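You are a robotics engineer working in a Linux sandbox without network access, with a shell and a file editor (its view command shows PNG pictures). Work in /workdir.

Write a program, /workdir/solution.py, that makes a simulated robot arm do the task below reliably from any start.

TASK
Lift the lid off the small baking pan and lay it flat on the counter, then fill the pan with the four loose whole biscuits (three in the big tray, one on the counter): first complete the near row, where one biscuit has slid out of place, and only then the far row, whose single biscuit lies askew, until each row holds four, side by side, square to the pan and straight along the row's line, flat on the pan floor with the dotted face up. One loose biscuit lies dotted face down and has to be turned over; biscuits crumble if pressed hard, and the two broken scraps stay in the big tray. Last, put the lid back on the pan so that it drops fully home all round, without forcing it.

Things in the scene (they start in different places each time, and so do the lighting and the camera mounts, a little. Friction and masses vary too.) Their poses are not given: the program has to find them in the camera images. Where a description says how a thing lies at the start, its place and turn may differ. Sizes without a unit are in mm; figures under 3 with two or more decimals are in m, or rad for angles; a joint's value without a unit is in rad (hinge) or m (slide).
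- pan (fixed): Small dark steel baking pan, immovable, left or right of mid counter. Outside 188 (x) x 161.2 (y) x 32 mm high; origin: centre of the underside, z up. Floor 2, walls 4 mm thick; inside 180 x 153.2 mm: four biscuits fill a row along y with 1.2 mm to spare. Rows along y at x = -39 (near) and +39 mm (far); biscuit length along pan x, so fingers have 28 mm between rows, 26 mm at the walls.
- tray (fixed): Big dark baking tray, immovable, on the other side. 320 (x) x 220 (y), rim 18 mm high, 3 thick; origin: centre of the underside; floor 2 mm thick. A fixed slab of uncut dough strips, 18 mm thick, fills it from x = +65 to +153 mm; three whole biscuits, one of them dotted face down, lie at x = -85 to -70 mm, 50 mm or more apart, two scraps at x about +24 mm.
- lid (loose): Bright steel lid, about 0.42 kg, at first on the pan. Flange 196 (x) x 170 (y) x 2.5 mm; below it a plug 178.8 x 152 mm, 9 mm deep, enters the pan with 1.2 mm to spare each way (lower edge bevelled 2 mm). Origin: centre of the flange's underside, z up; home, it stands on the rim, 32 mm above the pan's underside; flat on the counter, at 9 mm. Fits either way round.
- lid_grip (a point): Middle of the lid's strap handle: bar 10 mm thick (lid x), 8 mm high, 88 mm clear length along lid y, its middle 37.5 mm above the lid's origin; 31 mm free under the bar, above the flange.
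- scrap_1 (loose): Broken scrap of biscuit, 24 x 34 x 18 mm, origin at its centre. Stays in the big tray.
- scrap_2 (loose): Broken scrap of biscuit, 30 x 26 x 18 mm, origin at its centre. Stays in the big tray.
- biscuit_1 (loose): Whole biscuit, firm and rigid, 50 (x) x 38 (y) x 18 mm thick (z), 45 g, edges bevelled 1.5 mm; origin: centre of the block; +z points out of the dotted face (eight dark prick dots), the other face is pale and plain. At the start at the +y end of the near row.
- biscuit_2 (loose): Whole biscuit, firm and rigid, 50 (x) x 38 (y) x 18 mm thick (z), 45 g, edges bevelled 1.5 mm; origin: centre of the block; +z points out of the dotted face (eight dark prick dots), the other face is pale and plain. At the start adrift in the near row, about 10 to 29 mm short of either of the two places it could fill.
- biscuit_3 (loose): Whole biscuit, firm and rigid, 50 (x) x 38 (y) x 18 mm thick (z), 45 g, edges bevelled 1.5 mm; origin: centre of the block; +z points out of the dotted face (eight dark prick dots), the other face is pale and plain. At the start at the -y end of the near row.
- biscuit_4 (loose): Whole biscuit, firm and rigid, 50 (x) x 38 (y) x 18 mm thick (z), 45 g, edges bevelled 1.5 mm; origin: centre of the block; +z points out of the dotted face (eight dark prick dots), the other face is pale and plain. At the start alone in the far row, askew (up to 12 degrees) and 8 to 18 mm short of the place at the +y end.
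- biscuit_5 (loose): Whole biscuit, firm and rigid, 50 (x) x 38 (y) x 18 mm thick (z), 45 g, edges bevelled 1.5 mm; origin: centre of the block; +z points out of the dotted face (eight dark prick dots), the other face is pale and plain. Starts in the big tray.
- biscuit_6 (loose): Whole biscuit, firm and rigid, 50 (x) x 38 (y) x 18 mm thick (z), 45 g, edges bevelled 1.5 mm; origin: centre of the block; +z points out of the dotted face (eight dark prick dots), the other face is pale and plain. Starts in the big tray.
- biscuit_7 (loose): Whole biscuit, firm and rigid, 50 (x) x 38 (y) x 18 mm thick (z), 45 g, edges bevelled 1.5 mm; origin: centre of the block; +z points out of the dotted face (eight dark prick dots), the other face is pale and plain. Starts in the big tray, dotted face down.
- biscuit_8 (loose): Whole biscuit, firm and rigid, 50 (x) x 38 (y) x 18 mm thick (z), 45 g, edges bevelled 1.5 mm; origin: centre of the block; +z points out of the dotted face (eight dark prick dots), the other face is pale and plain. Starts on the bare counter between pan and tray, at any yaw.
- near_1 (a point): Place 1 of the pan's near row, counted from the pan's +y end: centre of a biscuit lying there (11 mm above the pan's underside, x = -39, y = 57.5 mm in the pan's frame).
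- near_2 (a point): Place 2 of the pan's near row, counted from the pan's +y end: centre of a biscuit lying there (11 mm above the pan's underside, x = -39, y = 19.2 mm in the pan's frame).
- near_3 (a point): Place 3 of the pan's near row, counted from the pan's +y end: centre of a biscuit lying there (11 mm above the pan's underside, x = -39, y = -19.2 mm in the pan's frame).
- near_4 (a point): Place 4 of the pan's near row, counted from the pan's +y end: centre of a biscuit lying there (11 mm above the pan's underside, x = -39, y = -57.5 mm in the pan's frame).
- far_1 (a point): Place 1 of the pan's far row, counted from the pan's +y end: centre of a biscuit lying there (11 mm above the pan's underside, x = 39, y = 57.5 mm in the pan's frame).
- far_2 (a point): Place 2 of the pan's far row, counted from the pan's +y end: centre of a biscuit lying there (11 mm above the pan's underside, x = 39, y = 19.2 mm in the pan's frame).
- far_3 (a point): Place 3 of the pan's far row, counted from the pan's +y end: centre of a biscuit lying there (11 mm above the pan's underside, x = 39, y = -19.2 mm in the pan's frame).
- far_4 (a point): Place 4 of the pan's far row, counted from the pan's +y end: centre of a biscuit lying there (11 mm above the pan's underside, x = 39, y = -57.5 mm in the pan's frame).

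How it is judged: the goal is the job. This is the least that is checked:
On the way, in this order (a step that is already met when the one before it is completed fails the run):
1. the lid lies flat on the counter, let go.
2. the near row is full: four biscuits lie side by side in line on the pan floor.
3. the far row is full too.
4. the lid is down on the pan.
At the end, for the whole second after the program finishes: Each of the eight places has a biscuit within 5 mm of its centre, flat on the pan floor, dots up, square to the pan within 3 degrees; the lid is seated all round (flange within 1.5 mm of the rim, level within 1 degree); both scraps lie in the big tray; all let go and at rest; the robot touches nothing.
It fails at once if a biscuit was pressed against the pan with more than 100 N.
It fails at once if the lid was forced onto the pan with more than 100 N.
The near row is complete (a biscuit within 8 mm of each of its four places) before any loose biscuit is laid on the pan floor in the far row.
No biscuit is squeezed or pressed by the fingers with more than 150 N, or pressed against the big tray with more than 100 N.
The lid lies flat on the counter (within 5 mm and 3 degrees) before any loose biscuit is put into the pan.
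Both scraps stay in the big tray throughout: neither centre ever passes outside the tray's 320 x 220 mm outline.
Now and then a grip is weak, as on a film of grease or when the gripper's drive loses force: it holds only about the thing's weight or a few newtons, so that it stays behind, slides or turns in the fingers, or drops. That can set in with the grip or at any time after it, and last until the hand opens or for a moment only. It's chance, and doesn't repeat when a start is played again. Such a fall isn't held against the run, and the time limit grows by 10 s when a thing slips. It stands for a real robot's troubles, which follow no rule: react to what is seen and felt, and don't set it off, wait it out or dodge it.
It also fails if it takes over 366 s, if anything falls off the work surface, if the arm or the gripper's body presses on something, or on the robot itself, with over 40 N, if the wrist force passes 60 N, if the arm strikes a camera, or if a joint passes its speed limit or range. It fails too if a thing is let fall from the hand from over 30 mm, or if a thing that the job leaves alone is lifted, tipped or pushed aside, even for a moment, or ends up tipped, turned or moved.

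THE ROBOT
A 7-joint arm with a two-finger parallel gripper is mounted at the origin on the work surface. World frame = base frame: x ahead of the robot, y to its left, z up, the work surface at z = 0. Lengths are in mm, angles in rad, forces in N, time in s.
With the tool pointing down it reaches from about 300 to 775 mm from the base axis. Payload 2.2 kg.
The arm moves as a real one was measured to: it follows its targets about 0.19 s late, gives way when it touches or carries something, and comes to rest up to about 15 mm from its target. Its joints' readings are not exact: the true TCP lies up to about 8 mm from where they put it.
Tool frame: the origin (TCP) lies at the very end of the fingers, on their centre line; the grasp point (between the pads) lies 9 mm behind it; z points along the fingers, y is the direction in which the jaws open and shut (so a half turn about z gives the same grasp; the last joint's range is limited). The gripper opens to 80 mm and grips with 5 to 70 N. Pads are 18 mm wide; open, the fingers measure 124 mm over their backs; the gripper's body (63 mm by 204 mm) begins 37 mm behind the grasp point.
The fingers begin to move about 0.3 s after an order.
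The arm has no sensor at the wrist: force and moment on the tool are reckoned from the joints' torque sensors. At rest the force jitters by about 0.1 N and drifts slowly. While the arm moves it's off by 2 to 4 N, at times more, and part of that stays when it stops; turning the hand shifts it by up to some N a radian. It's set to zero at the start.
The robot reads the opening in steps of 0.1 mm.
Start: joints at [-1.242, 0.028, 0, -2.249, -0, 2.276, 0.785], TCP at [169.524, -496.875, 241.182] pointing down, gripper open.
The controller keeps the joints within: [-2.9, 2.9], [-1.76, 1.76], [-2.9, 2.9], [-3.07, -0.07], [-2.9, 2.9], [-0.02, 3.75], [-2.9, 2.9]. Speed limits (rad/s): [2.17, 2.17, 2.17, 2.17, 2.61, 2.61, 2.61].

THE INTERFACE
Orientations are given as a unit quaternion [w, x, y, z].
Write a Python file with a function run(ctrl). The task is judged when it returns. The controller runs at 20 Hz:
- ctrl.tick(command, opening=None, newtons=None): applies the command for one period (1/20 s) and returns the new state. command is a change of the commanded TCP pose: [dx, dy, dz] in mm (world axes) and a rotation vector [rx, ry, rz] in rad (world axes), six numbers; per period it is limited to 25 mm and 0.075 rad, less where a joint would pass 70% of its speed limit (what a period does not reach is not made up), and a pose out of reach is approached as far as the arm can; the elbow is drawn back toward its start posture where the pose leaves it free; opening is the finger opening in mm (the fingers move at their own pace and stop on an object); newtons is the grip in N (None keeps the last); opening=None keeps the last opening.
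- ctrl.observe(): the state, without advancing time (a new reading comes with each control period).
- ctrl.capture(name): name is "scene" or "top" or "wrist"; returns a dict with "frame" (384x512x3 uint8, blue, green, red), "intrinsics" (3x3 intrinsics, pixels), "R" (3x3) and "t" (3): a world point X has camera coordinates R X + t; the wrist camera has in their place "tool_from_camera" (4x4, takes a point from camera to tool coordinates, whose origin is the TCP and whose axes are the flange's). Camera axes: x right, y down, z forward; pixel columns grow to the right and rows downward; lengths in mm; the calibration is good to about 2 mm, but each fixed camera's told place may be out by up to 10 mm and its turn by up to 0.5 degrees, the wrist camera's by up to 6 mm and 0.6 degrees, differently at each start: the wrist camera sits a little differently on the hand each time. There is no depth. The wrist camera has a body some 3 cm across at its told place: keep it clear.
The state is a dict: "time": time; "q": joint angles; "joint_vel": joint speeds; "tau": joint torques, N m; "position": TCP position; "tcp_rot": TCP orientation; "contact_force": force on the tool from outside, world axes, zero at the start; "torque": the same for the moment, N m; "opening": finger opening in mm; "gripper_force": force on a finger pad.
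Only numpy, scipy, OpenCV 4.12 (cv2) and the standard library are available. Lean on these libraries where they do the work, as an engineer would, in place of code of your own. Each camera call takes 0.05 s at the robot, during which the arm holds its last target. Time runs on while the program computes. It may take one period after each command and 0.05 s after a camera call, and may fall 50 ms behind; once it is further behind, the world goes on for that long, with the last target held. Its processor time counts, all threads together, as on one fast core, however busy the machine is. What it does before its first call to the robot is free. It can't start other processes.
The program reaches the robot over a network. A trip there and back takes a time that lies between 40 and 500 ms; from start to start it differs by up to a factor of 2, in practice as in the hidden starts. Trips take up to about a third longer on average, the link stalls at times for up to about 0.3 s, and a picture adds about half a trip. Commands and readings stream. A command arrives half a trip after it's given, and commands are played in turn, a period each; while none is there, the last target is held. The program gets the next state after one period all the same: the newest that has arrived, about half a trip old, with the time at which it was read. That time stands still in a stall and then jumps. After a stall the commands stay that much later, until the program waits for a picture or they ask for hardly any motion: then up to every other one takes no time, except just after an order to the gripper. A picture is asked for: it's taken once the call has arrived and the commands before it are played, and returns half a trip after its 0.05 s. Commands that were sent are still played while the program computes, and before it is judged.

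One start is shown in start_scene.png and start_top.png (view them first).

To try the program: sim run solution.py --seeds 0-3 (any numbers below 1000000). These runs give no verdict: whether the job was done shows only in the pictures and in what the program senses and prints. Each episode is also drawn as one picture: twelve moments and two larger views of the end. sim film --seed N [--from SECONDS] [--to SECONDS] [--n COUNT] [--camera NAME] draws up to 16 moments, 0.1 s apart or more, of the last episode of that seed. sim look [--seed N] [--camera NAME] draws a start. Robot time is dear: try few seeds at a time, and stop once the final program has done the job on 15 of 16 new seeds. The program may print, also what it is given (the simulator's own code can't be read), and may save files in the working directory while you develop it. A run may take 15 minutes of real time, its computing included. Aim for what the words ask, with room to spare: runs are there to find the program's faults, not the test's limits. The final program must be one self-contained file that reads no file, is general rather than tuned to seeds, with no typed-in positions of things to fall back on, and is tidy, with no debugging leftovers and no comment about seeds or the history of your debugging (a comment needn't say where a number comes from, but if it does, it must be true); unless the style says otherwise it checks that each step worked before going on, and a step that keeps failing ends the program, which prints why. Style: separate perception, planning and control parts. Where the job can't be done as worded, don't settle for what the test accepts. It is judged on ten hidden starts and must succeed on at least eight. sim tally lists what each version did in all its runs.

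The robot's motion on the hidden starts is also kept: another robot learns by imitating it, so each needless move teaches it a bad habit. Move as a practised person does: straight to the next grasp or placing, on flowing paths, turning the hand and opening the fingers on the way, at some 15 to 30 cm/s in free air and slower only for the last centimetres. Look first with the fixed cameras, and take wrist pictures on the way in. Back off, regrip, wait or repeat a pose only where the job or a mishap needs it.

View /workdir/start_scene.png

View /workdir/start_top.png

```bash
cd /workdir; ls -la; sim --help; sim run --help; sim look --help; sim film --help; nproc; python3 -c "import numpy,scipy,cv2;print(numpy.__version__,scipy.__version__,cv2.__version__)"
```

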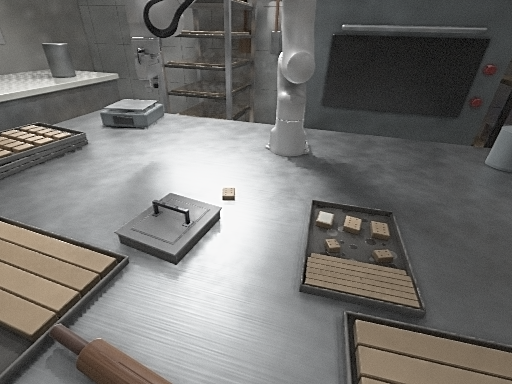

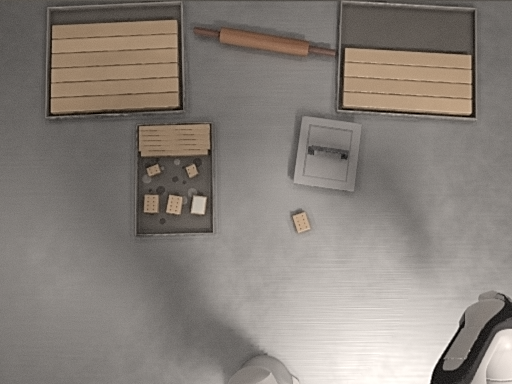

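```text
total 552
drwxr-xr-x  3 agent agent   4096 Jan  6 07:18 .
drwxr-xr-x 23 root  root    4096 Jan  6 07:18 ..
drwxr-xr-x  2 agent agent   4096 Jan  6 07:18 pics
-rw-r--r--  1 agent agent 293745 Jan  1  1970 start_scene.png
-rw-r--r--  1 agent agent 257464 Jan  1  1970 start_top.png
usage: sim [-h] {run,look,film,tally} ...

positional arguments:
  {run,look,film,tally}

options:
  -h, --help            show this help message and exit
usage: sim run [-h] [--seeds SEEDS] [--film] program

positional arguments:
  program

options:
  -h, --help     show this help message and exit
  --seeds SEEDS
  --film
usage: sim look [-h] [--seed SEED] [--camera CAMERA]

options:
  -h, --help       show this help message and exit
  --seed SEED
  --camera CAMERA
usage: sim film [-h] [--seed SEED] [--from START] [--to STOP] [--n N]
                [--camera CAMERA]

options:
  -h, --help       show this help message and exit
  --seed SEED
  --from START
  --to STOP
  --n N
  --camera CAMERA
4
2.3.5 1.16.1 4.12.0
```

```bash
cd /workdir; mkdir -p dev data; cat > dev/p0.py <<'E'
import numpy as np, pickle, time, os
def run(ctrl):
    s=ctrl.observe(); print(s)
    out={}
    for n in ['top','scene','wrist']:
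        c=ctrl.capture(n); out[n]=c
        print(n,{k:v for k,v in c.items() if k!='frame'}, ctrl.observe()['time'])
    pickle.dump(out,open('data/start_%d.pkl'%int(abs(out['top']['t'][0])*1000),'wb'))
    print(os.getcwd())
E
sim run dev/p0.py --seeds 0-7 | head -150; ls data pics
```

```text
seed 0: ran (2.5 s)
  peaks (forces smoothed over 0.04 s; joint_speed as a share of its limit): {'wrist_N': 0.06, 'joint_speed': 0.0}
  printed:
    {'time': 0.0, 'q': array([-1.24208661e+00,  2.76521062e-02,  1.03126160e-04, -2.25138830e+00,
           -6.39345341e-08,  2.27609135e+00,  7.85403025e-01]), 'joint_vel': array([-1.12856740e-03, -7.27431262e-04, -9.73935014e-04,  6.90337065e-05,
            4.19929966e-04,  1.09897091e-03,  1.28855311e-04]), 'tau': array([-8.45067209e-03, -2.94121251e+01,  3.06754430e-02,  2.12625814e+01,
            4.75831100e-01,  2.37291867e+00,  4.04851826e-02]), 'position': array([ 169.16977193, -495.80900653,  240.00637056]), 'tcp_rot': array([-0.00085908,  0.81329919, -0.58184384, -0.00119842]), 'contact_force': array([0., 0., 0.]), 'torque': array([-0.00404428, -0.00261599, -0.00608325]), 'gripper_force': 0.0, 'opening': 80.47}
    top {'intrinsics': array([[433.14136184,   0.        , 256.60563271],
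           [  0.        , 433.14136184, 189.73809886],
           [  0.        ,   0.        ,   1.        ]]), 'R': array([[-0.01017273, -0.99994699,  0.00158989],
           [-0.99160462,  0.00988286, -0.12892868],
           [ 0.12890613, -0.0028881 , -0.99165259]]), 't': array([-7.19372701e-01,  5.16612199e+02,  1.14658673e+03])} 0.2667
    scene {'intrinsics': array([[269.86305523,   0.        , 251.75303277],
           [  0.        , 269.86305523, 192.59062857],
           [  0.        ,   0.        ,   1.        ]]), 'R': array([[-0.26930232,  0.96299911,  0.01043948],
           [ 0.50361763,  0.15005959, -0.85079457],
           [-0.82088095, -0.22386345, -0.52539472]]), 't': array([ 125.50096213, -194.8842256 , 1160.71580098])} 0.7
    wrist {'intrinsics': array([[266.32499595,   0.        , 258.31629717],
           [  0.        , 266.32499595, 192.77321979],
           [  0.        ,   0.        ,   1.        ]]), 'tool_from_camera': array([[-5.06232891e-04, -9.37248854e-01, -3.48660767e-01,
             7.53657936e+01],
           [ 9.99999126e-01, -4.85860572e-05, -1.32132797e-03,
            -1.47393999e+01],
           [ 1.22147307e-03, -3.48661131e-01,  9.37248059e-01,
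            -9.39329606e+01],
           [ 0.00000000e+00,  0.00000000e+00,  0.00000000e+00,
             1.00000000e+00]])} 1.0917
    /workdir
seed 1: ran (2.29 s)
  peaks (forces smoothed over 0.04 s; joint_speed as a share of its limit): {'wrist_N': 0.05, 'joint_speed': 0.0}
  printed:
    {'time': 0.0, 'q': array([-1.24208467e+00,  2.76538884e-02,  1.00414247e-04, -2.25139023e+00,
            4.85390074e-07,  2.27609649e+00,  7.85399181e-01]), 'joint_vel': array([-0.00096608, -0.00031477,  0.00114606,  0.00103031,  0.00055941,
            0.00025552,  0.0004472 ]), 'tau': array([-7.66820984e-03, -2.94063028e+01,  3.34744167e-02,  2.12695122e+01,
            4.81017497e-01,  2.37515483e+00,  4.03940216e-02]), 'position': array([ 169.16949939, -495.80928554,  240.00504876]), 'tcp_rot': array([-0.00085881,  0.81329998, -0.58184274, -0.00119774]), 'contact_force': array([0., 0., 0.]), 'torque': array([ 0.00600301, -0.0137346 ,  0.00406352]), 'gripper_force': 0.0, 'opening': 80.47}
    top {'intrinsics': array([[433.14136184,   0.        , 256.60563271],
           [  0.        , 433.14136184, 189.73809886],
           [  0.        ,   0.        ,   1.        ]]), 'R': array([[-0.01986659, -0.99978359, -0.00617163],
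           [-0.99019447,  0.02052902, -0.1381791 ],
           [ 0.1382759 ,  0.00336597, -0.99038803]]), 't': array([  23.90023885,  507.24914001, 1162.44100913])} 0.225
    scene {'intrinsics': array([[269.86305523,   0.        , 251.75303277],
           [  0.        , 269.86305523, 192.59062857],
           [  0.        ,   0.        ,   1.        ]]), 'R': array([[-0.22213444,  0.97496748,  0.00973174],
           [ 0.48214116,  0.11851441, -0.86804046],
           [-0.84746457, -0.18812961, -0.49639808]]), 't': array([  93.78953149, -195.06345284, 1149.77810325])} 0.5917
    wrist {'intrinsics': array([[266.32499595,   0.        , 258.31629717],
           [  0.        , 266.32499595, 192.77321979],
           [  0.        ,   0.        ,   1.        ]]), 'tool_from_camera': array([[-5.06232891e-04, -9.37248854e-01, -3.48660767e-01,
             7.53647792e+01],
           [ 9.99999126e-01, -4.85860572e-05, -1.32132797e-03,
            -1.47292349e+01],
           [ 1.22147307e-03, -3.48661131e-01,  9.37248059e-01,
            -9.39333316e+01],
           [ 0.00000000e+00,  0.00000000e+00,  0.00000000e+00,
             1.00000000e+00]])} 0.8833
    /workdir
seed 2: ran (2.28 s)
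  peaks (forces smoothed over 0.04 s; joint_speed as a share of its limit): {'wrist_N': 0.05, 'joint_speed': 0.0}
  printed:
    {'time': 0.0, 'q': array([-1.24208205e+00,  2.76539549e-02,  1.01664933e-04, -2.25138848e+00,
           -1.63028424e-06,  2.27609805e+00,  7.85400477e-01]), 'joint_vel': array([ 0.00067529,  0.00012858,  0.00061223, -0.00074105,  0.00042224,
           -0.00031145,  0.00010372]), 'tau': array([-8.55570793e-03, -2.94116470e+01,  2.47725854e-02,  2.12625179e+01,
            4.77426171e-01,  2.37331382e+00,  3.41874855e-02]), 'position': array([ 169.17153897, -495.80969851,  240.0059092 ]), 'tcp_rot': array([-0.00085722,  0.81330113, -0.58184114, -0.00119688]), 'contact_force': array([0., 0., 0.]), 'torque': array([ 0.00151184,  0.00788735, -0.00429575]), 'gripper_force': 0.0, 'opening': 80.47}
    top {'intrinsics': array([[433.14136184,   0.        , 256.60563271],
           [  0.        , 433.14136184, 189.73809886],
           [  0.        ,   0.        ,   1.        ]]), 'R': array([[ 0.01384794, -0.99957252,  0.0257489 ],
           [-0.99069752, -0.01720233, -0.13499076],
           [ 0.13537599, -0.02364003, -0.99051224]]), 't': array([ -12.04636179,  520.26343447, 1171.8622098 ])} 0.2667
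    scene {'intrinsics': array([[269.86305523,   0.        , 251.75303277],
           [  0.        , 269.86305523, 192.59062857],
           [  0.        ,   0.        ,   1.        ]]), 'R': array([[-0.28282458,  0.95901255, -0.01746937],
           [ 0.49534495,  0.13043854, -0.85884758],
           [-0.82136693, -0.25155657, -0.51193325]]), 't': array([ 148.98075957, -204.82532494, 1167.79262558])} 0.575
    wrist {'intrinsics': array([[266.32499595,   0.        , 258.31629717],
           [  0.        , 266.32499595, 192.77321979],
           [  0.        ,   0.        ,   1.        ]]), 'tool_from_camera': array([[-5.06232891e-04, -9.37248854e-01, -3.48660767e-01,
             7.53690804e+01],
           [ 9.99999126e-01, -4.85860572e-05, -1.32132797e-03,
            -1.47137928e+01],
           [ 1.22147307e-03, -3.48661131e-01,  9.37248059e-01,
            -9.39349017e+01],
           [ 0.00000000e+00,  0.00000000e+00,  0.00000000e+00,
             1.00000000e+00]])} 0.8917
    /workdir
seed 3: ran (2.32 s)
  peaks (forces smoothed over 0.04 s; joint_speed as a share of its limit): {'wrist_N': 0.05, 'joint_speed': 0.0}
  printed:
    {'time': 0.0, 'q': array([-1.24208393e+00,  2.76536050e-02,  9.97226816e-05, -2.25138870e+00,
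            3.10261061e-06,  2.27609547e+00,  7.85401090e-01]), 'joint_vel': array([ 9.52682472e-05,  3.47884854e-04, -2.72960319e-04, -4.82332962e-04,
           -1.16103354e-04, -1.26402451e-03, -4.11871944e-05]), 'tau': array([-2.64459415e-03, -2.94091607e+01,  2.78123244e-02,  2.12572007e+01,
            4.77274803e-01,  2.37669321e+00,  4.16091527e-02]), 'position': array([ 169.16992691, -495.80958864,  240.0057711 ]), 'tcp_rot': array([-0.00085938,  0.81329894, -0.58184419, -0.00119685]), 'contact_force': array([0., 0., 0.]), 'torque': array([-0.00399526, -0.00555414, -0.00849324]), 'gripper_force': 0.0, 'opening': 80.47}
    top {'intrinsics': array([[433.14136184,   0.        , 256.60563271],
           [  0.        , 433.14136184, 189.73809886],
           [  0.        ,   0.        ,   1.        ]]), 'R': array([[ 0.02346062, -0.99970955, -0.0055151 ],
           [-0.99435917, -0.02276357, -0.10359368],
           [ 0.10343805,  0.00791436, -0.99460441]]), 't': array([   6.18183426,  495.17216382, 1186.42193644])} 0.2417
    scene {'intrinsics': array([[269.86305523,   0.        , 251.75303277],
           [  0.        , 269.86305523, 192.59062857],
           [  0.        ,   0.        ,   1.        ]]), 'R': array([[-0.26367555,  0.9645757 , -0.00830159],
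           [ 0.50053256,  0.12945814, -0.85598349],
           [-0.82458617, -0.22985713, -0.5169365 ]]), 't': array([ 137.15749099, -208.62970633, 1167.51313323])} 0.5833
    wrist {'intrinsics': array([[266.32499595,   0.        , 258.31629717],
           [  0.        , 266.32499595, 192.77321979],
           [  0.        ,   0.        ,   1.        ]]), 'tool_from_camera': array([[-5.06232891e-04, -9.37248854e-01, -3.48660767e-01,
             7.53641288e+01],
           [ 9.99999126e-01, -4.85860572e-05, -1.32132797e-03,
            -1.47318330e+01],
           [ 1.22147307e-03, -3.48661131e-01,  9.37248059e-01,
            -9.39330668e+01],
           [ 0.00000000e+00,  0.00000000e+00,  0.00000000e+00,
             1.00000000e+00]])} 0.925
    /workdir
seed 4: ran (2.14 s)
  peaks (forces smoothed over 0.04 s; joint_speed as a share of its limit): {'wrist_N': 0.05, 'joint_speed': 0.0}
  printed:
    {'time': 0.0, 'q': array([-1.24208421e+00,  2.76539702e-02,  1.01115812e-04, -2.25138714e+00,
            8.91032044e-07,  2.27609534e+00,  7.85396870e-01]), 'joint_vel': array([-3.38661576e-04, -7.60677433e-04, -5.63807716e-04,  3.31097360e-04,
            3.10067437e-04, -8.10511178e-04, -4.40682416e-05]), 'tau': array([-6.46628802e-03, -2.94163590e+01,  2.56846808e-02,  2.12635857e+01,
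            4.74626183e-01,  2.38097871e+00,  3.27770432e-02]), 'position': array([ 169.17043977, -495.8100169 ,  240.00624284]), 'tcp_rot': array([-0.0008584 ,  0.81330091, -0.58184144, -0.00119689]), 'contact_force': array([0., 0., 0.]), 'torque': array([ 0.01577549, -0.01133062,  0.01694107]), 'gripper_force': 0.0, 'opening': 80.47}
    top {'intrinsics': array([[433.14136184,   0.        , 256.60563271],
           [  0.        , 433.14136184, 189.73809886],
           [  0.        ,   0.        ,   1.        ]]), 'R': array([[ 0.00928891, -0.99984784, -0.01476518],
           [-0.9900538 , -0.00712296, -0.14050888],
           [ 0.14038233,  0.01592349, -0.98996932]]), 't': array([  10.75160902,  512.30220525, 1162.6675908 ])} 0.225
    scene {'intrinsics': array([[269.86305523,   0.        , 251.75303277],
           [  0.        , 269.86305523, 192.59062857],
           [  0.        ,   0.        ,   1.        ]]), 'R': array([[-0.25125428,  0.96789117, -0.00761347],
           [ 0.47285719,  0.11587783, -0.87348635],
           [-0.84455749, -0.22306727, -0.4867891 ]]), 't': array([  98.82089243, -167.16154544, 1179.99951501])} 0.4833
    wrist {'intrinsics': array([[266.32499595,   0.        , 258.31629717],
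           [  0.        , 266.32499595, 192.77321979],
           [  0.        ,   0.        ,   1.        ]]), 'tool_from_camera': array([[-5.06232891e-04, -9.37248854e-01, -3.48660767e-01,
             7.53642987e+01],
           [ 9.99999126e-01, -4.85860572e-05, -1.32132797e-03,
            -1.47300403e+01],
           [ 1.22147307e-03, -3.48661131e-01,  9.37248059e-01,
            -9.39331961e+01],
           [ 0.00000000e+00,  0.00000000e+00,  0.00000000e+00,
             1.00000000e+00]])} 0.7583
    /workdir
seed 5: ran (2.65 s)
  peaks (forces smoothed over 0.04 s; joint_speed as a share of its limit): {'wrist_N': 0.06, 'joint_speed': 0.0}
  printed:
    {'time': 0.0, 'q': array([-1.24208379e+00,  2.76519083e-02,  1.00610175e-04, -2.25139166e+00,
            1.26043909e-06,  2.27609289e+00,  7.85396281e-01]), 'joint_vel': array([-5.62406108e-04, -1.25221781e-03,  2.84223981e-04,  5.17117525e-05,
            3.73690012e-04, -1.98937774e-03, -6.88314882e-04]), 'tau': array([-4.03783703e-03, -2.94177731e+01,  3.10208764e-02,  2.12545208e+01,
            4.73575542e-01,  2.37186787e+00,  4.28611598e-02]), 'position': array([ 169.16972906, -495.80795155,  240.00515189]), 'tcp_rot': array([-0.00085994,  0.81330099, -0.58184133, -0.00119881]), 'contact_force': array([0., 0., 0.]), 'torque': array([-0.00133321,  0.00356858,  0.00572047]), 'gripper_force': 0.0, 'opening': 80.47}
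    top {'intrinsics': array([[433.14136184,   0.        , 256.60563271],
           [  0.        , 433.14136184, 189.73809886],
           [  0.        ,   0.        ,   1.        ]]), 'R': array([[-0.01882335, -0.99967856,  0.01698409],
data:
start_10751.pkl
start_12046.pkl
start_16478.pkl
start_23900.pkl
start_2611.pkl
start_6179.pkl
start_6181.pkl
start_719.pkl

pics:
```

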